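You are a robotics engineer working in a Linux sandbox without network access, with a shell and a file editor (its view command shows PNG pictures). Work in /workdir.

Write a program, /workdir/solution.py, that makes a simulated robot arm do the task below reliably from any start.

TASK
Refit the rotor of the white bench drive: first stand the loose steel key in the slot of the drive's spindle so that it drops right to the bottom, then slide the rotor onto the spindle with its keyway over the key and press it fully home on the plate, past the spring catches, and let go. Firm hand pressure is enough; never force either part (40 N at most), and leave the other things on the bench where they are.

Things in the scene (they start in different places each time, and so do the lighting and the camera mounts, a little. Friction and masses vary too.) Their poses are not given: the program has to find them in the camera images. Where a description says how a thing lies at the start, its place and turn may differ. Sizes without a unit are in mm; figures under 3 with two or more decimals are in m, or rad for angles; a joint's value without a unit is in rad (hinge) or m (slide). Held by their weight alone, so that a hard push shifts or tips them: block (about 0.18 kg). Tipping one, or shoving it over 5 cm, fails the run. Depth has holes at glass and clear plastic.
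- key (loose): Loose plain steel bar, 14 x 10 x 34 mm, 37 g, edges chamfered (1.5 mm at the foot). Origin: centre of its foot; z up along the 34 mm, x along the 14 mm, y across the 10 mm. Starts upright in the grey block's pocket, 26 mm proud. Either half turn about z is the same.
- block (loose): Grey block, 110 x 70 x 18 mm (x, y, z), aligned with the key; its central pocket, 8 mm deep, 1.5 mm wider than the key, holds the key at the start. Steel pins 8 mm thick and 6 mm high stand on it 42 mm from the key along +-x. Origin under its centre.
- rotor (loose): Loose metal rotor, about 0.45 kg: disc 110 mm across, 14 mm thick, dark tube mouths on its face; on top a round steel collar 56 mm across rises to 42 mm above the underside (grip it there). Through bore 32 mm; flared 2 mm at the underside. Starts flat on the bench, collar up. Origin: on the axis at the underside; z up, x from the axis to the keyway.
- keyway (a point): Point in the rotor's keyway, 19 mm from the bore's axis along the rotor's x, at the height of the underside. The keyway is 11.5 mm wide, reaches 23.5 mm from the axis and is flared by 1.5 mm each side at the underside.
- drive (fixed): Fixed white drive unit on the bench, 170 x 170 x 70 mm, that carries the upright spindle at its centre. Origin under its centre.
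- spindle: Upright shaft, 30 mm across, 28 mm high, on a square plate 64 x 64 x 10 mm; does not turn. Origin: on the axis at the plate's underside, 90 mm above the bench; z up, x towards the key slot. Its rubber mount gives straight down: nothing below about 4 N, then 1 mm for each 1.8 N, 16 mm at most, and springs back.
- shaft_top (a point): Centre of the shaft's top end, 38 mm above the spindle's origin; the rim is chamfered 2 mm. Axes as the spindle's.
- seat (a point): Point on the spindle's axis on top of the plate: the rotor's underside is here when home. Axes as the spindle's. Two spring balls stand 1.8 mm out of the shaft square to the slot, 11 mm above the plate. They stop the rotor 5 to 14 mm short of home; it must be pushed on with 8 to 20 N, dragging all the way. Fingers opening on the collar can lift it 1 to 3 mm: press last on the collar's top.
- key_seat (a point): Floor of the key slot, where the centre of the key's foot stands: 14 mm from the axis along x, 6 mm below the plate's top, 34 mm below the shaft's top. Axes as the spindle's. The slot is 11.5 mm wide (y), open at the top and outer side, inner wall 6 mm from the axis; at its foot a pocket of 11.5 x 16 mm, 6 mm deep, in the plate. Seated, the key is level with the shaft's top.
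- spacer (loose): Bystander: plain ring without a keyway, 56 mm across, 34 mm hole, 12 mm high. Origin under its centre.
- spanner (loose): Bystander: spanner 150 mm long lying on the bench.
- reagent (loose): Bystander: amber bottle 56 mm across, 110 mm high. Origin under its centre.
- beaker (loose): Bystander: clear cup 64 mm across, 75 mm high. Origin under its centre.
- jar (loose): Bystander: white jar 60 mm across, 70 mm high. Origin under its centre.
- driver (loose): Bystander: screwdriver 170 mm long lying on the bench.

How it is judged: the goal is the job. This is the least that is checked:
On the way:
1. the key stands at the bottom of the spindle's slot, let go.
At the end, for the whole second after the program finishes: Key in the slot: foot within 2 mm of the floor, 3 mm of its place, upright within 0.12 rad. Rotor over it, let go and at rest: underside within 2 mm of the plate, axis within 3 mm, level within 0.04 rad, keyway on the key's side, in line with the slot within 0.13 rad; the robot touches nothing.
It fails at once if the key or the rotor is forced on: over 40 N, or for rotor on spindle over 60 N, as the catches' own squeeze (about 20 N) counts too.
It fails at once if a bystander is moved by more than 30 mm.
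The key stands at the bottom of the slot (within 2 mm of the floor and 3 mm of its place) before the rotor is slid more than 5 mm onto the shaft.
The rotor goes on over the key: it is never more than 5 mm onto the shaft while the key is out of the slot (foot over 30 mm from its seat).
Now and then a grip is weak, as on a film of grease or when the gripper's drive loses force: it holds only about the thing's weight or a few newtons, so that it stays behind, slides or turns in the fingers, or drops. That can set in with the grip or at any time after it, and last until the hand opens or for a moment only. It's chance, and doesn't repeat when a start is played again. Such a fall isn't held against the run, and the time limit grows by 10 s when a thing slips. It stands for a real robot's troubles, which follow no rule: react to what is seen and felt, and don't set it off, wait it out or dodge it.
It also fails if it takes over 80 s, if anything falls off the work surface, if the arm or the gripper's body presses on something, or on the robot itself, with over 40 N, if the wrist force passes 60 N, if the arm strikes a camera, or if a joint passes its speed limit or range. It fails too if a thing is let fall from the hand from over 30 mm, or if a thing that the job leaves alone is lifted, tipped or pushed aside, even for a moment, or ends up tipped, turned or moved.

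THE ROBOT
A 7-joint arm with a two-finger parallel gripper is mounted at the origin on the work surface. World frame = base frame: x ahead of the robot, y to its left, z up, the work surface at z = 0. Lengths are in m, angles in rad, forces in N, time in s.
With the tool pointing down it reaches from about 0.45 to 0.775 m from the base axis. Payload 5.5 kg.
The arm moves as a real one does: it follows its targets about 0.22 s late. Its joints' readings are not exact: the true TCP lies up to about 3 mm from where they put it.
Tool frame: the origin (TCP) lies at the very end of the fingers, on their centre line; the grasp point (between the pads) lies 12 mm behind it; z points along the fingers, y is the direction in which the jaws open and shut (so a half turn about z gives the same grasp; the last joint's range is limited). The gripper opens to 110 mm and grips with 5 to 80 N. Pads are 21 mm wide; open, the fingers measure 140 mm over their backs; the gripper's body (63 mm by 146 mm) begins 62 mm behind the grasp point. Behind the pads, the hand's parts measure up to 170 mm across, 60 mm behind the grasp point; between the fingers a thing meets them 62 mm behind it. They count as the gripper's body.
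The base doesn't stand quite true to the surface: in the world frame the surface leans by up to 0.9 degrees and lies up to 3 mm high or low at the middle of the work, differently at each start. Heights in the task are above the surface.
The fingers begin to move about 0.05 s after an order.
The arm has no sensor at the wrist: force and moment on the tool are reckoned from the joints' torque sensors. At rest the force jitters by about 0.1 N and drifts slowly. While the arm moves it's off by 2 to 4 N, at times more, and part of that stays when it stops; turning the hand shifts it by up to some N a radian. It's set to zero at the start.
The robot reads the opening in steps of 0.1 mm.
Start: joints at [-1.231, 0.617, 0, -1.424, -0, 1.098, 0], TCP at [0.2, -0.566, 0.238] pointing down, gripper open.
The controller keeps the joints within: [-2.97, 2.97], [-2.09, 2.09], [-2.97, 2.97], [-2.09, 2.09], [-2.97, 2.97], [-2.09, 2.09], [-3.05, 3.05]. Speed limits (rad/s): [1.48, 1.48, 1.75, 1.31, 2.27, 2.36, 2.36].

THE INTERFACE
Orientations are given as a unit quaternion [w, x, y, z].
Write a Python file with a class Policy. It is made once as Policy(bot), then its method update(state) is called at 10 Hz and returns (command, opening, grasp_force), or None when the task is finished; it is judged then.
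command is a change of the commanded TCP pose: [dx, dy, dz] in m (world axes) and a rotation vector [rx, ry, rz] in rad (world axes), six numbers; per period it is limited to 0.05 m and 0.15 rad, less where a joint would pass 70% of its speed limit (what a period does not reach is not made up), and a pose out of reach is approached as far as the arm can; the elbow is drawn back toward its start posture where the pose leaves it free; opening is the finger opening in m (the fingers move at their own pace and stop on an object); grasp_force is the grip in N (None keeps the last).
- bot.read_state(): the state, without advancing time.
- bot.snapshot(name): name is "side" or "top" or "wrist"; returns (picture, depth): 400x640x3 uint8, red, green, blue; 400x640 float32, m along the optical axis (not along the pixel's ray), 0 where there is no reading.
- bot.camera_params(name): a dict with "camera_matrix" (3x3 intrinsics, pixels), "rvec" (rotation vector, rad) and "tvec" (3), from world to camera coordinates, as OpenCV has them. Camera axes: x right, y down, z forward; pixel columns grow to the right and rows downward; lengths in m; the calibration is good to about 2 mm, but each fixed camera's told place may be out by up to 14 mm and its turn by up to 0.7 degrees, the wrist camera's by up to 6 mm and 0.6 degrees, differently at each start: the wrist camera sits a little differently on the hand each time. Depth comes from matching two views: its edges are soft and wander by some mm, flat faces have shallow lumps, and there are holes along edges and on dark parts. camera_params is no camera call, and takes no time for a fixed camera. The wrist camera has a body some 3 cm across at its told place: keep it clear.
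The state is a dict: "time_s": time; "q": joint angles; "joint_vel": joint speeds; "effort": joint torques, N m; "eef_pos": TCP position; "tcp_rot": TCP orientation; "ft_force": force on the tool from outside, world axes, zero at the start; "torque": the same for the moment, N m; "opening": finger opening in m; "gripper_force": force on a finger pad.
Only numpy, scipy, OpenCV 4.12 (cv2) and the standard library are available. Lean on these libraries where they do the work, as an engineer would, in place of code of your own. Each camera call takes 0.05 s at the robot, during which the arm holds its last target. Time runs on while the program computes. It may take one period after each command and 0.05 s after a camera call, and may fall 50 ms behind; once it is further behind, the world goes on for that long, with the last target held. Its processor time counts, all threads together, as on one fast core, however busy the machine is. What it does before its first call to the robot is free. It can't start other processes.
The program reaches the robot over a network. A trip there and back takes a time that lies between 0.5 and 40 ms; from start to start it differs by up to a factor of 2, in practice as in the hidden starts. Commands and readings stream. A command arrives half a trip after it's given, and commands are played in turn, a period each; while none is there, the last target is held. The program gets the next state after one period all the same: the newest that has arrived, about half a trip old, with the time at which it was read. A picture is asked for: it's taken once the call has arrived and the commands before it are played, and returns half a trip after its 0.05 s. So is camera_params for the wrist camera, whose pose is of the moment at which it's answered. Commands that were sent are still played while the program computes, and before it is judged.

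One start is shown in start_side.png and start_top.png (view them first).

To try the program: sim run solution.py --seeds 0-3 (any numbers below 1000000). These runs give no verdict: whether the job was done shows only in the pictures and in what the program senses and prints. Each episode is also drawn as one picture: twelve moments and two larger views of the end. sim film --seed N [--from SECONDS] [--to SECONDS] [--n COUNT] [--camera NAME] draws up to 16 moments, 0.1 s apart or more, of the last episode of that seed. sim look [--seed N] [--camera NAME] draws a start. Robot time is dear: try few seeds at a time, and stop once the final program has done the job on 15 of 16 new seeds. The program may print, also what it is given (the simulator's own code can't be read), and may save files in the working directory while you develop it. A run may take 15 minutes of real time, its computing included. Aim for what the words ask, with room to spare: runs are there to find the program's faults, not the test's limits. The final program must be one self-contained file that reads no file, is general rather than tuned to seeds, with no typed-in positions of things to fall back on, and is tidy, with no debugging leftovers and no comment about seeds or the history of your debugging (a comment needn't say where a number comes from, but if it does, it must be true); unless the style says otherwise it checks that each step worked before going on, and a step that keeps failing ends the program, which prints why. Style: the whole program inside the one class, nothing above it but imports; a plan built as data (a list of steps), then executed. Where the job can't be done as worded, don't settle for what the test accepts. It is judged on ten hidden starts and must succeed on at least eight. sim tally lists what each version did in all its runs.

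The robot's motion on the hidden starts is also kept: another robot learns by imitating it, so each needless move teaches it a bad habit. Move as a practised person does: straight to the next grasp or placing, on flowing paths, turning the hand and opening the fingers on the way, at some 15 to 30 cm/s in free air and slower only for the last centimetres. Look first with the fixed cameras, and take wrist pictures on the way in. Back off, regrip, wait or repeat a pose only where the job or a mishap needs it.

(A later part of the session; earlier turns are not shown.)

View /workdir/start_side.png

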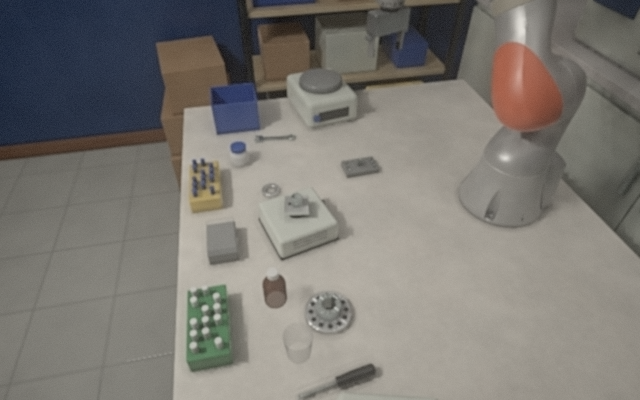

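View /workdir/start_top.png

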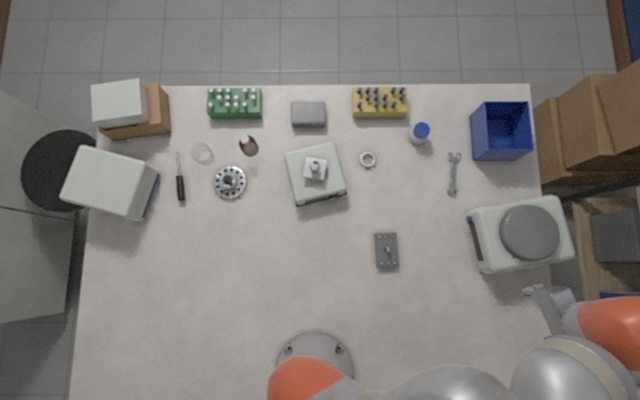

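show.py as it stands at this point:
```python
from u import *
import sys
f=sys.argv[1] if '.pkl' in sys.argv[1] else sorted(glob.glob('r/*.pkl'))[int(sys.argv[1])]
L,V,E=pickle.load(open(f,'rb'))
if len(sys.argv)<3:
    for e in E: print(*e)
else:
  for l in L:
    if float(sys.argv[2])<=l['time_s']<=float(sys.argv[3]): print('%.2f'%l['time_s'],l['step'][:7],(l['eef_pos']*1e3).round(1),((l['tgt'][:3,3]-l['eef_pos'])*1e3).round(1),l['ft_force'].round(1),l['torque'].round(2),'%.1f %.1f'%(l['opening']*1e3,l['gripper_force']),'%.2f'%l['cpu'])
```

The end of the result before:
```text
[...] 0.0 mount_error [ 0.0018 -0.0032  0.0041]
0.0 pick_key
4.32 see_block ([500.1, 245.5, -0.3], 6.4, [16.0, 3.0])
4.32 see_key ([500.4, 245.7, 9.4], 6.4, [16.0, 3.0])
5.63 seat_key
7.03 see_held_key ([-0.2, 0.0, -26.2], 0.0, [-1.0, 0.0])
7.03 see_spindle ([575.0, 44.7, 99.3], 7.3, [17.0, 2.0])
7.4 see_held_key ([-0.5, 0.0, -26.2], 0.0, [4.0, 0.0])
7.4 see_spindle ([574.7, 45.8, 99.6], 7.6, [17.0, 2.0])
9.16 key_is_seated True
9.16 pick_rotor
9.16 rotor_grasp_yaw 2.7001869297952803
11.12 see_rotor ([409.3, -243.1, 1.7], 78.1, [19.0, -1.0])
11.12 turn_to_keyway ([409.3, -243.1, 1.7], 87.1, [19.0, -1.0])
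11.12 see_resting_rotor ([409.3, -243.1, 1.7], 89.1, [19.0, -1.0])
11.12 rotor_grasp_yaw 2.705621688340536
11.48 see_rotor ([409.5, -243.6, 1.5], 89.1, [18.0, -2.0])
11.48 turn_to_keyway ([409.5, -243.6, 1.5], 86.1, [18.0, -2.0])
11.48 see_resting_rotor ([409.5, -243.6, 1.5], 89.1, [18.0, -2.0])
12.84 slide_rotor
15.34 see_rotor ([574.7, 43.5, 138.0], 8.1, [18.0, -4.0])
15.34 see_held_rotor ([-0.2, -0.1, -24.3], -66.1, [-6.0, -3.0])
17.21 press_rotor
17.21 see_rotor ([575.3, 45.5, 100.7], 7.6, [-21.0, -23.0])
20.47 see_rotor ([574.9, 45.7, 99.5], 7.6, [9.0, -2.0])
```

View /workdir/pics/film_8_1.png

```bash
cd /workdir; python3 show.py -1 0 30
```

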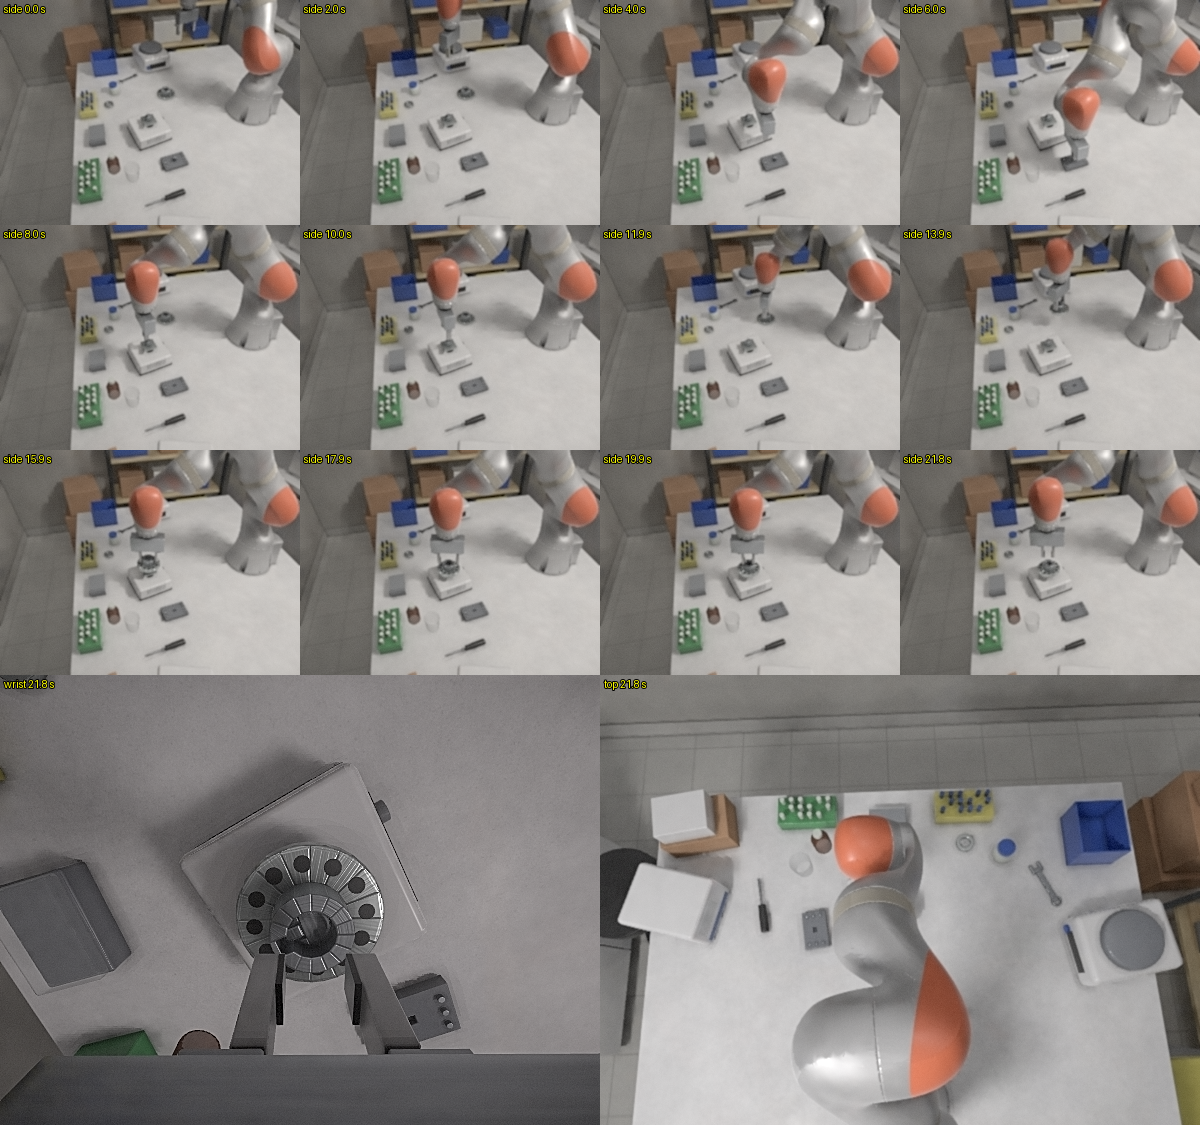

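```text
0.00 pick_ke [ 200.  -565.7  237.5] [1.4 0.5 0. ] [0. 0. 0.] [ 0.   -0.01  0.  ] 110.6 0.0 0.08
0.22 pick_ke [ 200.1 -565.7  237.5] [ 7.1  2.9 -0. ] [-0.1 -0.   0.1] [-0.01  0.01  0.01] 103.6 0.0 0.00
0.32 pick_ke [ 200.6 -565.5  237.5] [19.1  8.  -0. ] [-0.4  0.4  0.3] [ 0.01  0.04 -0.01] 68.3 0.0 0.00
0.42 pick_ke [ 203.  -564.5  237.5] [35.7 15.9 -0. ] [-2.1  1.  -0.2] [0.   0.11 0.09] 39.2 0.0 0.00
0.52 pick_ke [ 209.7 -561.8  237.5] [52.1 24.9  0. ] [-3.3 -0.6  0.4] [0.02 0.14 0.14] 34.6 0.0 0.00
0.62 pick_ke [ 221.7 -556.5  237.5] [63.6 33.1  0. ] [-0.9 -0.9 -0.3] [-0.06  0.05 -0.06] 34.1 0.0 0.00
0.72 pick_ke [ 239.  -548.5  237.5] [69.3 39.5  0. ] [-2.2 -0.3 -1. ] [-0.12  0.09  0.12] 34.0 0.0 0.00
0.82 pick_ke [ 259.8 -538.   237.5] [70.8 44.4  0. ] [-0.3  1.7 -0.6] [-0.03  0.   -0.03] 34.0 0.0 0.00
0.92 pick_ke [ 282.  -525.5  237.5] [70.  48.3  0. ] [-0.7  1.   0.5] [0.06 0.02 0.03] 34.0 0.0 0.00
1.02 pick_ke [ 304.5 -511.6  237.5] [68.2 51.8  0. ] [ 0.4 -0.6  0.2] [-0.02 -0.01 -0.02] 34.0 0.0 0.00
1.12 pick_ke [ 326.6 -496.4  237.5] [65.9 54.9  0. ] [ 1.   0.9 -0.6] [-0.03 -0.05 -0.09] 34.0 0.0 0.00
1.22 pick_ke [ 348.1 -480.2  237.5] [63.3 57.8  0. ] [0.6 0.4 0.9] [ 0.08 -0.01 -0.05] 34.0 0.0 0.00
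1.32 pick_ke [ 368.9 -463.1  237.5] [60.5 60.6  0. ] [0.6 0.3 0.9] [ 0.05 -0.01 -0.04] 34.0 0.0 0.00
1.42 pick_ke [ 388.9 -445.   237.5] [57.6 63.1  0. ] [ 0.8  1.1 -0.6] [-0.02 -0.04 -0.08] 34.0 0.0 0.00
1.52 pick_ke [ 408.  -426.1  237.5] [54.6 65.6  0. ] [1.2 0.4 0.1] [-0.   -0.04 -0.12] 34.0 0.0 0.00
1.62 pick_ke [ 426.1 -406.3  237.5] [51.4 67.9  0. ] [1.3 2.2 0.1] [ 0.05 -0.05 -0.16] 34.0 0.0 0.00
1.72 pick_ke [ 443.4 -385.8  237.5] [48.2 70.   0. ] [ 0.8  1.  -0.1] [ 0.01 -0.04 -0.1 ] 34.0 0.0 0.00
1.82 pick_ke [ 459.6 -364.6  237.5] [44.9 72.   0. ] [0.3 0.8 0. ] [ 0.02 -0.02 -0.03] 34.0 0.0 0.00
1.92 pick_ke [ 474.8 -342.6  237.5] [41.4 73.8  0. ] [1.3 0.9 0.5] [ 0.03 -0.03 -0.12] 34.0 0.0 0.00
2.02 pick_ke [ 489.  -320.1  237.5] [38.  75.5  0. ] [ 1.2  2.  -0.9] [-0.04 -0.09 -0.16] 34.0 0.0 0.00
2.12 pick_ke [ 502.1 -296.9  237.5] [34.4 77.   0. ] [ 1.7  0.5 -0.2] [-0.02 -0.08 -0.12] 34.0 0.0 0.00
2.22 pick_ke [ 514.2 -273.3  237.5] [30.8 78.4 -0. ] [2.3 1.4 0.5] [ 0.06 -0.05 -0.21] 34.0 0.0 0.00
2.32 pick_ke [ 525.1 -249.1  237.5] [27.2 79.5 -0. ] [ 1.3  2.2 -0.1] [ 0.03 -0.05 -0.17] 34.0 0.0 0.00
2.42 pick_ke [ 534.9 -224.6  237.5] [23.5 80.6  0. ] [1.7 1.8 0.9] [ 0.1  -0.02 -0.2 ] 34.0 0.0 0.00
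2.52 pick_ke [ 543.5 -199.6  237.5] [19.7 81.4  0. ] [2.2 2.1 0.3] [ 0.05 -0.06 -0.24] 34.0 0.0 0.00
2.62 pick_ke [ 551.  -174.3  237.5] [16. 82.  0.] [ 3.4  2.7 -0.2] [ 0.02 -0.14 -0.34] 34.0 0.0 0.00
2.72 pick_ke [ 557.3 -148.8  237.5] [12.2 82.5 -0. ] [ 2.4  3.2 -1. ] [ 0.   -0.16 -0.33] 34.0 0.0 0.00
2.82 pick_ke [ 562.4 -123.1  237.5] [ 8.4 82.8 -0. ] [ 2.4  2.6 -0.5] [ 0.02 -0.13 -0.31] 34.0 0.0 0.00
2.92 pick_ke [566.4 -97.2 237.5] [ 4.6 83.  -1.4] [ 2.1  2.3 -1.2] [-0.03 -0.17 -0.24] 34.0 0.0 0.00
3.02 pick_ke [569.1 -71.1 237.5] [ 0.8 82.9 -6.9] [3.5 3.3 1.1] [ 0.11 -0.03 -0.37] 34.0 0.0 0.00
3.12 pick_ke [570.7 -45.1 236.9] [ -3.   82.8 -17.3] [4.  3.7 0.5] [ 0.08 -0.13 -0.44] 34.0 0.0 0.00
3.22 pick_ke [571.1 -19.1 234.5] [ -6.8  82.4 -30. ] [2.9 4.3 1.2] [ 0.1  -0.08 -0.42] 34.0 0.0 0.00
3.32 pick_ke [570.4   6.9 228.5] [-10.6  81.8 -40.6] [2.2 4.2 1.9] [ 0.13 -0.03 -0.38] 34.0 0.0 0.00
3.42 pick_ke [568.5  32.8 218.4] [-14.4  81.2 -47.1] [3.2 5.1 0.9] [ 0.12 -0.11 -0.46] 34.0 0.0 0.00
3.52 pick_ke [565.4  58.5 205.1] [-18.1  80.3 -50.2] [3.2 5.5 0.9] [ 0.15 -0.07 -0.54] 34.0 0.0 0.00
3.62 pick_ke [561.2  83.9 189.9] [-21.8  79.3 -51.6] [ 3.2  3.7 -0.1] [ 0.06 -0.09 -0.37] 34.0 0.0 0.00
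3.72 pick_ke [555.7 109.2 174. ] [-25.3  78.  -52.2] [2.6 4.9 0.4] [ 0.11 -0.08 -0.46] 34.0 0.0 0.00
3.82 pick_ke [549.1 134.1 157.7] [-28.8  76.7 -52.4] [ 3.3  5.7 -0.4] [ 0.12 -0.13 -0.54] 34.0 0.0 0.00
3.92 pick_ke [541.4 158.6 141.3] [-31.6  73.9 -52.5] [3.2 5.3 0.2] [ 0.13 -0.09 -0.49] 34.0 0.0 0.00
4.02 pick_ke [532.7 182.7 124.8] [-32.1  67.2 -51.2] [2.5 6.1 0.7] [ 0.16 -0.03 -0.53] 34.0 0.0 0.00
4.12 pick_ke [523.  205.9 108.3] [-28.7  55.1 -45.7] [3.1 5.1 1. ] [ 0.15 -0.03 -0.42] 34.0 0.0 0.00
4.22 pick_ke [513.2 226.8  92.4] [-21.9  39.2 -35.3] [ 1.4  6.4 -0.8] [ 0.18 -0.09 -0.47] 34.0 0.0 0.00
4.32 pick_ke [504.4 243.5  78.3] [-12.4  21.  -23.7] [ 1.9  7.1 -0.3] [ 0.21  0.01 -0.52] 34.0 0.0 0.04
4.53 pick_ke [493.7 261.9  61. ] [ 2.2 -5.4 -9.9] [ 1.7  6.7 -0.7] [ 0.16 -0.06 -0.5 ] 34.0 0.0 0.00
4.63 pick_ke [492.6 263.7  57.8] [  7.1 -15.3 -11.6] [1.5 6.9 1.1] [ 0.2   0.06 -0.5 ] 34.0 0.0 0.00
4.73 pick_ke [493.6 261.5  54.8] [  7.3 -15.8 -13.8] [1.5 8.1 0.7] [ 0.21  0.   -0.63] 34.0 0.0 0.00
4.83 pick_ke [496.1 256.2  51.1] [  4.7 -10.5 -14.3] [2.  7.5 1.9] [ 0.19  0.05 -0.65] 34.0 0.0 0.00
4.93 pick_ke [498.5 251.1  46.6] [  2.4  -5.4 -11.3] [1.4 6.5 0.3] [ 0.13 -0.03 -0.59] 34.0 0.0 0.00
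5.03 pick_ke [499.8 248.2  42.1] [ 1.  -2.4 -6.8] [2.2 6.8 1.2] [ 0.17  0.04 -0.63] 34.0 0.0 0.00
5.13 pick_ke [500.4 246.7  38.7] [ 0.4 -1.  -3.3] [2.6 7.6 1.5] [ 0.2   0.06 -0.67] 34.0 0.0 0.00
5.23 pick_ke [500.6 246.2  36.8] [ 0.2 -0.4 -1.4] [2.2 8.5 1.7] [ 0.23  0.07 -0.74] 34.0 0.0 0.00
5.33 pick_ke [500.7 245.9  35.9] [ 0.1 -0.1 -0.6] [1.9 8.4 1.5] [ 0.22  0.07 -0.71] 34.0 0.0 0.00
5.43 pick_ke [500.8 245.8  35.6] [ 0.  -0.1 -0.2] [2.  7.5 1.9] [ 0.21  0.09 -0.66] 27.2 0.0 0.00
5.53 pick_ke [500.8 245.8  35.5] [ 0.  -0.  -0.1] [1.7 7.8 4.3] [ 0.24  0.15 -0.66] 9.7 25.0 0.00
5.63 seat_ke [500.9 245.8  35.5] [-0.  -0.   2.7] [1.4 7.8 5.2] [ 0.23  0.21 -0.65] 9.7 25.0 0.01
5.73 seat_ke [500.9 245.8  35.5] [-0.  -0.  12.6] [1.5 7.9 3.2] [ 0.25  0.16 -0.66] 9.7 25.0 0.00
5.83 seat_ke [500.8 245.7  36.5] [ 0.9 -1.2 28.8] [ 1.9  7.3 -0.2] [ 0.2   0.02 -0.63] 9.7 25.0 0.00
5.93 seat_ke [500.8 245.7  40.9] [ 4.4 -6.2 44.4] [ 1.3  7.7 -2.4] [ 0.18 -0.11 -0.65] 9.7 25.0 0.00
6.03 seat_ke [501.2 245.2  50.7] [ 11.5 -16.9  54.5] [ 2.   6.6 -1.9] [ 0.17 -0.09 -0.57] 9.7 25.0 0.00
6.13 seat_ke [502.9 243.1  65.4] [ 21.  -32.6  59.8] [ 0.6  8.4 -2.9] [ 0.21 -0.17 -0.6 ] 9.7 25.0 0.00
6.23 seat_ke [507.1 237.4  83.1] [ 29.5 -49.4  62.1] [ 0.9  9.1 -1.8] [ 0.26 -0.09 -0.65] 9.7 25.0 0.00
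6.33 seat_ke [514.4 226.5 102.1] [ 34.6 -63.1  60.3] [ 0.5  8.6 -1.7] [ 0.24 -0.1  -0.61] 9.7 25.0 0.00
6.43 seat_ke [524.6 210.3 121.5] [ 35.8 -72.2  50.9] [ 1.8  9.2 -1.7] [ 0.24 -0.18 -0.68] 9.7 25.0 0.00
6.53 seat_ke [536.2 190.  140.2] [ 34.3 -78.   34.9] [ 1.9  8.8 -0.7] [ 0.22 -0.17 -0.69] 9.7 25.0 0.00
6.63 seat_ke [547.9 167.  155.7] [ 31.1 -80.3  19.4] [2.8 8.5 0.5] [ 0.2  -0.14 -0.7 ] 9.7 25.0 0.00
6.73 seat_ke [559.  142.4 165.9] [ 26.1 -76.7   9.2] [1.8 7.4 0.3] [ 0.17 -0.15 -0.64] 9.7 25.0 0.00
6.83 seat_ke [568.9 117.3 171.2] [ 19.8 -65.3   4. ] [ 1.5  8.  -0.3] [ 0.17 -0.12 -0.72] 9.7 25.0 0.00
6.93 seat_ke [577.   93.5 173.5] [ 13.1 -47.9  -4.9] [3.2 7.  0.1] [ 0.12 -0.11 -0.7 ] 9.7 25.0 0.00
7.03 seat_ke [583.   73.5 174.4] [  7.1 -28.2 -10.7] [ 2.3  5.7 -1.1] [ 0.03 -0.21 -0.63] 9.7 25.0 0.02
7.20 seat_ke [588.2  53.5 171.1] [ 1.6 -6.9 -5.9] [1.8 5.4 0. ] [ 0.07 -0.06 -0.6 ] 9.7 25.0 0.00
7.30 seat_ke [589.3  48.8 168.1] [ 0.4 -2.2 -2.9] [ 1.4  6.5 -0.7] [ 0.12 -0.05 -0.63] 9.7 25.0 0.00
7.40 seat_ke [589.6  47.2 166.2] [-0.2 -0.  -2.7] [2.  6.7 0.3] [ 0.16  0.01 -0.6 ] 9.7 25.0 0.02
7.56 seat_ke [589.8  46.7 165.4] [-0.6  1.  -5.4] [0.9 7.2 0.8] [ 0.19  0.05 -0.62] 9.7 25.0 0.00
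7.66 seat_ke [589.7  46.8 164.6] [-0.6  0.8 -8.4] [1.5 6.9 0.9] [ 0.18 -0.01 -0.6 ] 9.7 25.0 0.00
7.76 seat_ke [589.5  47.2 162.8] [ -0.5   0.5 -10.3] [2.7 6.8 1.9] [ 0.18  0.08 -0.6 ] 9.7 25.0 0.00
7.86 seat_ke [589.3  47.5 160. ] [ -0.3   0.2 -11.2] [2.4 6.3 1. ] [ 0.17  0.03 -0.55] 9.7 25.0 0.00
7.96 seat_ke [589.1  47.6 156.7] [ -0.3   0.1 -11.6] [2.9 5.6 1.1] [ 0.15  0.04 -0.51] 9.7 25.0 0.00
8.06 seat_ke [589.1  47.6 153.1] [ -0.2   0.  -11.7] [1.8 7.  1.4] [ 0.19  0.04 -0.59] 9.7 25.0 0.00
8.16 seat_ke [589.   47.7 149.4] [ -0.2  -0.  -11.8] [2.9 7.6 1. ] [ 0.18  0.02 -0.65] 9.7 25.0 0.00
8.26 seat_ke [588.9  47.7 145.8] [ -0.2  -0.  -11.8] [1.2 6.8 0.7] [ 0.18  0.02 -0.6 ] 9.7 25.0 0.00
8.36 seat_ke [588.8  47.6 142. ] [ -0.2  -0.  -11.8] [1.6 5.6 0.8] [ 0.15  0.03 -0.49] 9.7 25.0 0.00
8.46 seat_ke [588.8  47.6 138.3] [ -0.2  -0.  -10. ] [1.3 6.9 0.6] [ 0.17  0.01 -0.58] 9.7 25.0 0.00
8.56 seat_ke [588.7  47.6 134.7] [-0.1  0.  -6.3] [1.5 6.7 0.9] [ 0.18  0.06 -0.6 ] 9.7 25.0 0.00
8.66 seat_ke [588.6  47.6 131.6] [-0.   0.  -3.2] [1.5 6.8 0.3] [ 0.18  0.01 -0.59] 9.7 25.0 0.00
8.76 seat_ke [588.6  47.6 129.8] [ 0.  -0.  -1.4] [1.7 7.1 0.4] [ 0.18 -0.01 -0.59] 9.7 25.0 0.00
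8.86 seat_ke [588.6  47.6 128.9] [ 0.   0.  -0.6] [1.2 7.  3. ] [ 0.16  0.11 -0.61] 9.7 26.2 0.00
8.96 seat_ke [588.6  47.6 128.7] [ 0.  -0.  -0.3] [0.  7.1 5. ] [ 0.15  0.33 -0.61] 9.7 27.1 0.00
9.06 seat_ke [588.7  47.7 128.6] [-0.1 -0.1 -0.2] [1.2 9.8 5.5] [ 0.68  0.15 -0.65] 16.5 2.1 0.00
9.16 pick_ro [588.6  47.7 128.5] [-0.  -0.1  2.5] [1.8 6.5 1.5] [ 0.19  0.06 -0.57] 26.6 0.0 0.02
9.32 pick_ro [588.6  47.6 128.4] [ 0.   0.  10.3] [1.6 7.  1.4] [ 0.18  0.06 -0.6 ] 27.9 0.0 0.00
9.43 pick_ro [588.6  47.6 129.4] [-0.3 -1.4 17.2] [ 1.5  6.5 -0.5] [ 0.16 -0.05 -0.55] 27.9 0.0 0.00
9.53 pick_ro [588.5  47.6 132.9] [-1.7 -7.5 16.3] [ 1.9  7.3 -1. ] [ 0.19 -0.1  -0.64] 28.1 0.0 0.00
9.62 pick_ro [588.5  47.  138.6] [ -5.  -20.1  10.6] [2.5 7.5 0.1] [ 0.2  -0.13 -0.62] 34.9 0.0 0.00
9.72 pick_ro [587.9  44.3 143.8] [-10.2 -37.6   5.4] [2.4 8.7 0.3] [ 0.25 -0.11 -0.67] 69.0 0.0 0.00
9.82 pick_ro [586.2  37.4 146.8] [-16.4 -54.7   2.4] [ 2.8  9.1 -0.3] [ 0.27 -0.19 -0.65] 80.4 0.0 0.00
9.93 pick_ro [582.9  24.7 148.2] [-22.6 -66.7   1. ] [2.6 8.7 0. ] [ 0.25 -0.12 -0.63] 81.8 0.0 0.00
10.03 pick_ro [577.7   6.5 148.8] [-28.  -72.4   0.4] [2.9 8.5 0.6] [ 0.24 -0.08 -0.66] 82.0 0.0 0.00
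10.12 pick_ro [570.6 -15.2 149. ] [-32.4 -73.7   0.1] [2.9 7.4 0.8] [ 0.21 -0.07 -0.61] 82.0 0.0 0.00
10.22 pick_ro [561.8 -38.5 149.1] [-36.1 -72.6   0.1] [ 2.1  7.1 -1.4] [ 0.13 -0.21 -0.61] 82.0 0.0 0.00
10.32 pick_ro [551.7 -61.9 149.2] [-39.4 -70.4  -1.3] [2.5 6.  1.3] [ 0.16 -0.02 -0.56] 82.0 0.0 0.00
10.43 pick_ro [540.5 -84.8 149.2] [-42.3 -67.7  -6.4] [3.1 7.3 0.7] [ 0.18 -0.06 -0.67] 82.0 0.0 0.00
10.53 pick_ro [ 528.2 -107.1  148.6] [-45.1 -64.7 -16.2] [2.4 6.5 0.1] [ 0.14 -0.13 -0.61] 82.0 0.0 0.00
10.62 pick_ro [ 515.1 -128.4  146.3] [-47.6 -61.6 -28. ] [ 3.7  5.1 -0.2] [ 0.08 -0.2  -0.54] 82.0 0.0 0.00
10.72 pick_ro [ 501.1 -148.8  140.7] [-50.  -58.3 -37.8] [4.4 5.  1.1] [ 0.12 -0.12 -0.57] 82.0 0.0 0.00
10.82 pick_ro [ 486.4 -168.2  131.2] [-51.3 -54.2 -43.8] [3.8 6.7 1.3] [ 0.16 -0.1  -0.66] 82.0 0.0 0.00
10.93 pick_ro [ 470.9 -186.6  118.7] [-49.2 -47.5 -45.4] [ 2.8  4.2 -0.6] [ 0.02 -0.17 -0.44] 82.0 0.0 0.00
11.03 pick_ro [ 455.1 -203.6  104.5] [-42.2 -37.7 -41.5] [3.2 5.2 0. ] [ 0.08 -0.11 -0.58] 82.0 0.0 0.00
11.12 pick_ro [ 439.9 -218.4   90.1] [-29.8 -25.1 -29.2] [ 3.4  3.2 -0.6] [ 0.02 -0.1  -0.48] 82.0 0.0 0.02
11.28 pick_ro [ 421.8 -234.3   72. ] [-11.3  -8.9  -9.3] [ 2.2  2.4 -0.7] [ 0.01 -0.01 -0.38] 82.0 0.0 0.00
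11.38 pick_ro [ 415.7 -239.1   66.2] [-5.3 -4.  -3.5] [3.5 4.7 0.2] [ 0.13 -0.01 -0.56] 82.0 0.0 0.00
11.48 pick_ro [ 412.6 -241.5   63.7] [-2.2 -1.6 -3.1] [3.5 3.5 0.4] [ 0.09 -0.04 -0.46] 82.0 0.0 0.03
11.64 pick_ro [ 411.  -242.7   62.9] [-0.6 -0.5 -8.2] [3.6 4.2 0.3] [ 0.11 -0.1  -0.47] 82.0 0.0 0.00
11.74 pick_ro [ 410.7 -243.    62. ] [ -0.5  -0.3 -15.4] [3.6 4.3 0.3] [ 0.06 -0.13 -0.47] 82.0 0.0 0.00
11.84 pick_ro [ 410.5 -243.2   59.2] [ -0.4  -0.2 -20.6] [2.3 2.4 1.7] [ 0.1  -0.03 -0.29] 82.0 0.0 0.00
11.94 pick_ro [ 410.4 -243.3   54. ] [ -0.5  -0.2 -23.5] [2.7 3.1 1.4] [ 0.13 -0.03 -0.35] 82.0 0.0 0.00
12.04 pick_ro [ 410.3 -243.4   47.2] [ -0.4  -0.2 -22.7] [2.8 3.2 1.4] [ 0.14 -0.02 -0.35] 82.0 0.0 0.00
12.14 pick_ro [ 410.2 -243.5   39.8] [ -0.3  -0.1 -17.3] [2.5 3.9 0.6] [ 0.12 -0.04 -0.39] 82.0 0.0 0.00
12.24 pick_ro [ 410.  -243.5   32.7] [ -0.2  -0.1 -10.2] [2.1 4.6 0.8] [ 0.17 -0.01 -0.41] 82.0 0.0 0.00
12.34 pick_ro [ 409.9 -243.6   27.5] [-0. -0. -5.] [2.7 3.5 0.7] [ 0.16  0.   -0.37] 82.0 0.0 0.00
12.44 pick_ro [ 409.9 -243.6   24.7] [-0.  -0.  -2.2] [1.8 3.4 1.8] [ 0.2   0.07 -0.31] 82.0 0.0 0.00
12.54 pick_ro [ 409.9 -243.6   23.4] [ 0.  -0.  -0.9] [1.9 4.1 1.9] [ 0.21  0.06 -0.39] 82.0 0.0 0.00
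12.64 pick_ro [ 409.9 -243.6   22.8] [ 0.   0.  -0.4] [1.7 4.7 2.5] [ 0.25  0.08 -0.39] 75.1 0.0 0.00
12.74 pick_ro [ 409.9 -243.6   22.7] [ 0.   0.  -0.2] [0.5 4.9 8.4] [ 0.28  0.34 -0.38] 55.1 38.0 0.00
12.84 slide_r [ 409.9 -243.6   22.6] [0.  0.  2.4] [ 0.   5.7 10.9] [ 0.42  0.45 -0.38] 55.1 38.0 0.01
12.94 slide_r [ 409.9 -243.6   22.7] [ 0.   0.  11.6] [0.8 5.1 4.9] [ 0.3   0.29 -0.39] 55.1 38.0 0.00
13.04 slide_r [ 409.8 -243.5   23.5] [ 0.9  0.6 26.7] [ 1.8  4.3 -2.5] [ 0.19  0.06 -0.38] 55.1 38.0 0.00
13.14 slide_r [ 409.8 -243.5   27.6] [ 4.3  3.5 41. ] [ 1.9  3.8 -5.4] [ 0.06 -0.11 -0.35] 55.1 38.0 0.00
13.24 slide_r [ 410.1 -243.3   36.7] [11.2  9.7 50.4] [ 2.8  4.2 -6.4] [-0.01 -0.18 -0.45] 55.1 38.0 0.00
13.34 slide_r [ 411.7 -242.1   50.2] [20.7 19.  55.3] [ 1.8  2.6 -5. ] [-0.03 -0.08 -0.32] 55.1 38.0 0.00
13.44 slide_r [ 415.7 -239.    66.5] [29.9 29.2 57.5] [ 1.3  3.9 -5.7] [-0.06 -0.13 -0.45] 55.1 38.0 0.00
13.54 slide_r [ 422.8 -232.8   84. ] [36.4 37.9 58.5] [ 1.2  2.8 -4.7] [-0.06 -0.08 -0.34] 55.1 38.0 0.00
13.64 slide_r [ 432.8 -223.5  102. ] [39.4 44.1 56.4] [ 1.5  1.9 -3.7] [-0.07 -0.1  -0.27] 55.2 27.8 0.00
13.74 slide_r [ 444.8 -211.5  120.2] [39.9 48.4 47.4] [ 1.7  1.7 -3.7] [-0.03 -0.09 -0.22] 55.1 38.0 0.00
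13.84 slide_r [ 457.6 -197.6  137.6] [39.1 51.6 32.6] [ 0.5  1.8 -4. ] [-0.06 -0.08 -0.13] 55.1 38.0 0.00
13.94 slide_r [ 470.4 -182.5  151.9] [37.7 54.1 18.2] [ 1.5  0.8 -2.7] [-0.05 -0.1  -0.14] 55.1 38.0 0.00
14.04 slide_r [ 482.8 -166.4  161.4] [36.  56.3  8.8] [ 1.6  0.6 -2.3] [-0.02 -0.1  -0.14] 55.1 38.0 0.00
14.14 slide_r [ 494.7 -149.4  166.3] [34.2 58.3  3.8] [ 1.   0.7 -2.8] [-0.   -0.06 -0.1 ] 55.1 38.0 0.00
14.24 slide_r [ 506.  -131.9  168.5] [32.2 60.4  1.7] [ 0.8 -0.  -3.2] [-0.03 -0.07 -0.08] 55.1 38.0 0.00
14.34 slide_r [ 516.8 -113.6  169.4] [30.  62.3  0.7] [-0.5 -1.1 -3.5] [-0.05 -0.04  0.05] 55.1 38.0 0.00
14.44 slide_r [526.9 -94.8 169.8] [27.7 64.1  0.4] [-1.  -0.4 -4.5] [-0.09 -0.03  0.08] 55.1 38.0 0.00
14.54 slide_r [536.4 -75.3 170. ] [25.3 65.9  0.2] [ 0.1  0.  -3.6] [-0.03 -0.06  0.  ] 55.1 38.0 0.00
14.64 slide_r [545.2 -55.2 170. ] [22.5 66.4  0.2] [-1.  -0.9 -2.2] [ 0.06 -0.04  0.09] 55.1 38.0 0.00
14.74 slide_r [553.2 -34.6 170. ] [18.7 62.9  0.1] [-0.8 -1.2 -3.9] [-0.07 -0.02  0.05] 55.1 38.0 0.00
14.84 slide_r [560.2 -13.9 170. ] [14.1 53.4  0.1] [-1.2  0.2 -4. ] [-0.02 -0.02  0.11] 55.1 38.0 0.00
14.94 slide_r [566.    5.6 170. ] [ 9.4 39.1 -4.7] [-1.8 -0.5 -3.8] [ 0.04 -0.01  0.11] 55.1 38.0 0.00
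15.04 slide_r [570.3  21.9 169.9] [ 5.4 24.  -9.4] [-2.8  0.4 -3.9] [0.02 0.05 0.2 ] 55.1 38.0 0.00
15.14 slide_r [573.   33.5 168.3] [ 2.7 12.4 -7.8] [-1.9 -0.4 -2.8] [ 0.1  -0.03  0.08] 55.1 38.0 0.00
15.24 slide_r [574.4  40.2 165.1] [ 1.3  5.7 -4.6] [-1.9  0.5 -4.9] [0.   0.05 0.12] 55.1 38.0 0.00
15.34 slide_r [575.1  43.4 162.6] [ 0.6  2.6 -2. ] [-2.2 -1.1 -4. ] [0.01 0.01 0.1 ] 55.1 38.0 0.02
15.51 slide_r [575.4  45.4 160.9] [ 0.2  0.9 -2. ] [-2.1 -1.7 -3.2] [-0.01 -0.    0.06] 55.1 38.0 0.00
15.61 slide_r [575.5  45.7 160.6] [ 0.   0.5 -4.8] [-2.5 -1.7 -3.3] [-0.04  0.01  0.1 ] 55.1 38.0 0.00
15.71 slide_r [575.5  45.9 159.9] [-0.   0.3 -7.3] [-3.1 -1.4 -3. ] [-0.01  0.03  0.13] 55.1 38.0 0.00
15.81 slide_r [575.5  46.1 158.2] [-0.1  0.1 -8.8] [-2.8 -0.5 -3.3] [-0.01  0.04  0.17] 55.1 38.0 0.00
15.91 slide_r [575.5  46.1 155.7] [-0.1  0.  -9.5] [-3.7  0.3 -3.4] [0.02 0.07 0.26] 55.1 38.0 0.00
16.01 slide_r [575.4  46.2 152.8] [-0.1  0.  -9.8] [-3.5 -1.  -1.9] [ 0.1  -0.01  0.2 ] 55.1 38.0 0.00
16.11 slide_r [575.3  46.1 149.8] [-0.1  0.  -9.9] [-2.9 -1.6 -1.7] [ 0.11 -0.04  0.14] 55.1 38.0 0.00
16.21 slide_r [575.3  46.1 146.6] [ -0.1   0.  -10. ] [-2.9 -0.9 -2. ] [ 0.11 -0.03  0.16] 55.1 38.0 0.00
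16.31 slide_r [575.2  46.1 143.5] [ -0.1   0.  -10. ] [-2.6  0.2 -2.7] [ 0.07 -0.    0.19] 55.1 38.0 0.00
16.41 slide_r [575.2  46.1 140.3] [ -0.1   0.  -10. ] [-2.7 -1.  -2.1] [ 0.07 -0.02  0.14] 55.1 38.0 0.00
16.51 slide_r [575.1  46.1 137.1] [-0.   0.  -8.4] [-2.9 -0.8 -2.6] [ 0.07 -0.    0.17] 55.1 38.0 0.00
16.61 slide_r [575.1  46.1 134. ] [-0.   0.1 -5.3] [-2.3 -1.9  0.3] [-0.35 -0.17  0.22] 55.1 38.0 0.00
16.71 slide_r [575.2  45.9 131.5] [-0.1  0.2 -2.8] [-2.1 -2.3  4.1] [-0.32 -0.29  0.23] 55.1 38.0 0.00
16.81 slide_r [575.3  46.  130. ] [-0.2  0.2 -1.3] [-1.7 -2.9  1.9] [-0.38 -0.35  0.2 ] 55.1 38.0 0.00
16.91 slide_r [575.2  45.9 129.3] [-0.1  0.2 -0.5] [-1.5 -2.9 -0.6] [-0.44 -0.3   0.19] 55.1 38.0 0.00
17.01 slide_r [575.2  46.  128.9] [-0.1  0.2 -0.2] [-1.5 -3.3 -1.9] [-0.47 -0.39  0.2 ] 55.1 38.0 0.00
17.11 slide_r [575.1  46.  128.8] [-0.   0.1 -0. ] [-3.3 -0.4  1.3] [ 0.09 -0.    0.19] 61.5 0.0 0.00
17.21 press_r [575.1  46.1 128.7] [ 0.  -0.   1.6] [-3.3  0.1  1.4] [0.11 0.   0.22] 69.0 0.0 0.02
17.37 press_r [575.1  46.1 128.8] [ 0.2 -0.1  6.6] [-2.8 -0.2  1.1] [ 0.08 -0.01  0.21] 70.0 0.0 0.00
17.47 press_r [575.1  46.1 129.4] [ 0.3 -0.2 12.7] [-2.7  0.   0.8] [ 0.1  -0.03  0.2 ] 70.0 0.0 0.00
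17.57 press_r [575.1  46.1 131.7] [ 0.4 -0.2 15.4] [-3.  -0.1 -0.6] [0.   0.06 0.2 ] 70.0 0.0 0.00
17.67 press_r [575.2  46.1 135.9] [ 0.3 -0.2 12.8] [-2.9  0.1 -1.5] [-0.09  0.11  0.19] 70.0 0.0 0.00
17.77 press_r [575.4  46.  140.9] [ 0.1 -0.1  7.8] [-2.8  0.8 -0.5] [-0.03  0.08  0.24] 70.0 0.0 0.00
17.87 press_r [575.5  45.9 144.8] [ 0.  -0.1  3.9] [-1.7  0.3 -0. ] [-0.03  0.05  0.15] 70.0 0.0 0.00
17.97 press_r [575.5  45.9 147.1] [-0.  -0.   1.7] [-2.8  0.1 -0.9] [-0.1   0.1   0.21] 70.0 0.0 0.00
18.07 press_r [575.5  45.9 148. ] [-0.   0.  -0.8] [-3.   0.1 -1. ] [-0.09  0.11  0.21] 63.1 0.0 0.00
18.17 press_r [575.5  45.9 148.4] [-0.1 -0.  -4.1] [-2.8 -0.6 -0.5] [-0.09  0.09  0.17] 36.6 0.0 0.00
18.27 press_r [575.5  45.9 148.1] [-0.1 -0.  -6.6] [-2.6 -0.8 -0.5] [-0.08  0.07  0.15] 31.7 0.0 0.00
18.37 press_r [575.5  45.9 146.7] [-0.2 -0.  -8.1] [-2.9 -0.6  0.7] [0.01 0.04 0.19] 31.1 0.0 0.00
18.47 press_r [575.4  45.8 144.4] [-0.2  0.  -8.8] [-3.2 -1.   0.9] [0.01 0.03 0.19] 31.0 0.0 0.00
18.57 press_r [575.4  45.8 141.9] [-0.2  0.  -9.1] [-3.2 -0.9  3.8] [-0.04  0.02  0.16] 31.0 1.6 0.00
18.67 press_r [575.4  45.8 139.2] [-0.3  0.  -9.4] [-2.9 -1.1  8.8] [-0.06  0.09  0.05] 31.0 3.8 0.00
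18.77 press_r [575.4  45.8 136.5] [-0.3  0.  -8.1] [-4.4 -0.9 13. ] [-0.19  0.3   0.08] 31.0 6.2 0.00
18.87 press_r [575.5  45.8 133.8] [-0.3  0.  -5.4] [-5.6 -1.7 18.2] [-0.22  0.41  0.06] 30.9 8.6 0.00
18.97 press_r [575.5  45.8 131.5] [-0.3  0.  -3.1] [-6.  -2.6 21.7] [-0.25  0.52  0.04] 30.9 10.4 0.00
19.07 press_r [575.5  45.8 130.2] [-0.4  0.  -1.8] [-6.5 -2.6 24. ] [-0.28  0.59  0.05] 30.9 11.5 0.00
19.17 press_r [575.5  45.8 129.6] [-0.4  0.  -1.2] [-7.  -2.7 25.2] [-0.27  0.64  0.08] 30.9 12.0 0.00
19.27 press_r [575.5  45.8 129.3] [-0.4  0.  -0.9] [-7.1 -2.7 25.7] [-0.27  0.7   0.08] 30.9 12.2 0.00
19.37 press_r [575.5  45.8 129.2] [-0.4  0.  -0.8] [-6.7 -2.6 25.8] [-0.29  0.7   0.05] 30.9 12.3 0.00
19.47 press_r [575.5  45.8 129.2] [-0.3  0.1  2.1] [-6.8 -2.8 25.9] [-0.29  0.72  0.04] 30.9 12.3 0.00
19.57 press_r [575.5  45.8 129.2] [-0.2  0.1 10.8] [-6.7 -2.7 25.5] [-0.3   0.7   0.04] 30.9 12.2 0.00
19.67 press_r [575.5  45.8 130.3] [ 0.   0.1 21.3] [-6.8 -2.  21.9] [-0.32  0.55  0.14] 30.9 11.1 0.00
19.77 press_r [575.5  45.8 134.1] [ 0.2  0.1 29.1] [-5.1 -1.9 12. ] [-0.4   0.38  0.1 ] 31.0 7.3 0.00
19.87 press_r [575.5  45.8 141.2] [ 0.4  0.1 33.6] [-2.1 -1.5 -1. ] [-0.27  0.12  0.09] 31.0 0.8 0.00
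19.97 press_r [575.6  45.9 150.7] [ 0.5  0.1 32.8] [-2.3 -0.2 -1.5] [-0.1   0.08  0.15] 31.0 0.0 0.00
20.07 press_r [575.8  45.9 161.5] [ 0.3  0.  24.9] [-3.4 -0.6 -1.8] [-0.17  0.16  0.21] 31.0 0.0 0.00
20.17 press_r [576.1  46.  171.7] [ 0.  -0.  14.7] [-2.5 -0.1 -0.4] [-0.09  0.09  0.16] 31.0 0.0 0.00
20.27 press_r [576.2  46.  179.2] [-0.1 -0.   7.2] [-2.2 -0.9 -1.4] [-0.17  0.13  0.12] 31.0 0.0 0.00
20.37 press_r [576.2  46.  183.3] [-0.1 -0.   3.1] [-2.4  0.3 -1.5] [-0.14  0.12  0.2 ] 31.0 0.0 0.00
20.47 press_r [576.1  46.  185.1] [-0.  -0.   1.3] [-1.8 -0.6 -1.7] [-0.16  0.11  0.09] 31.0 0.0 0.02
```

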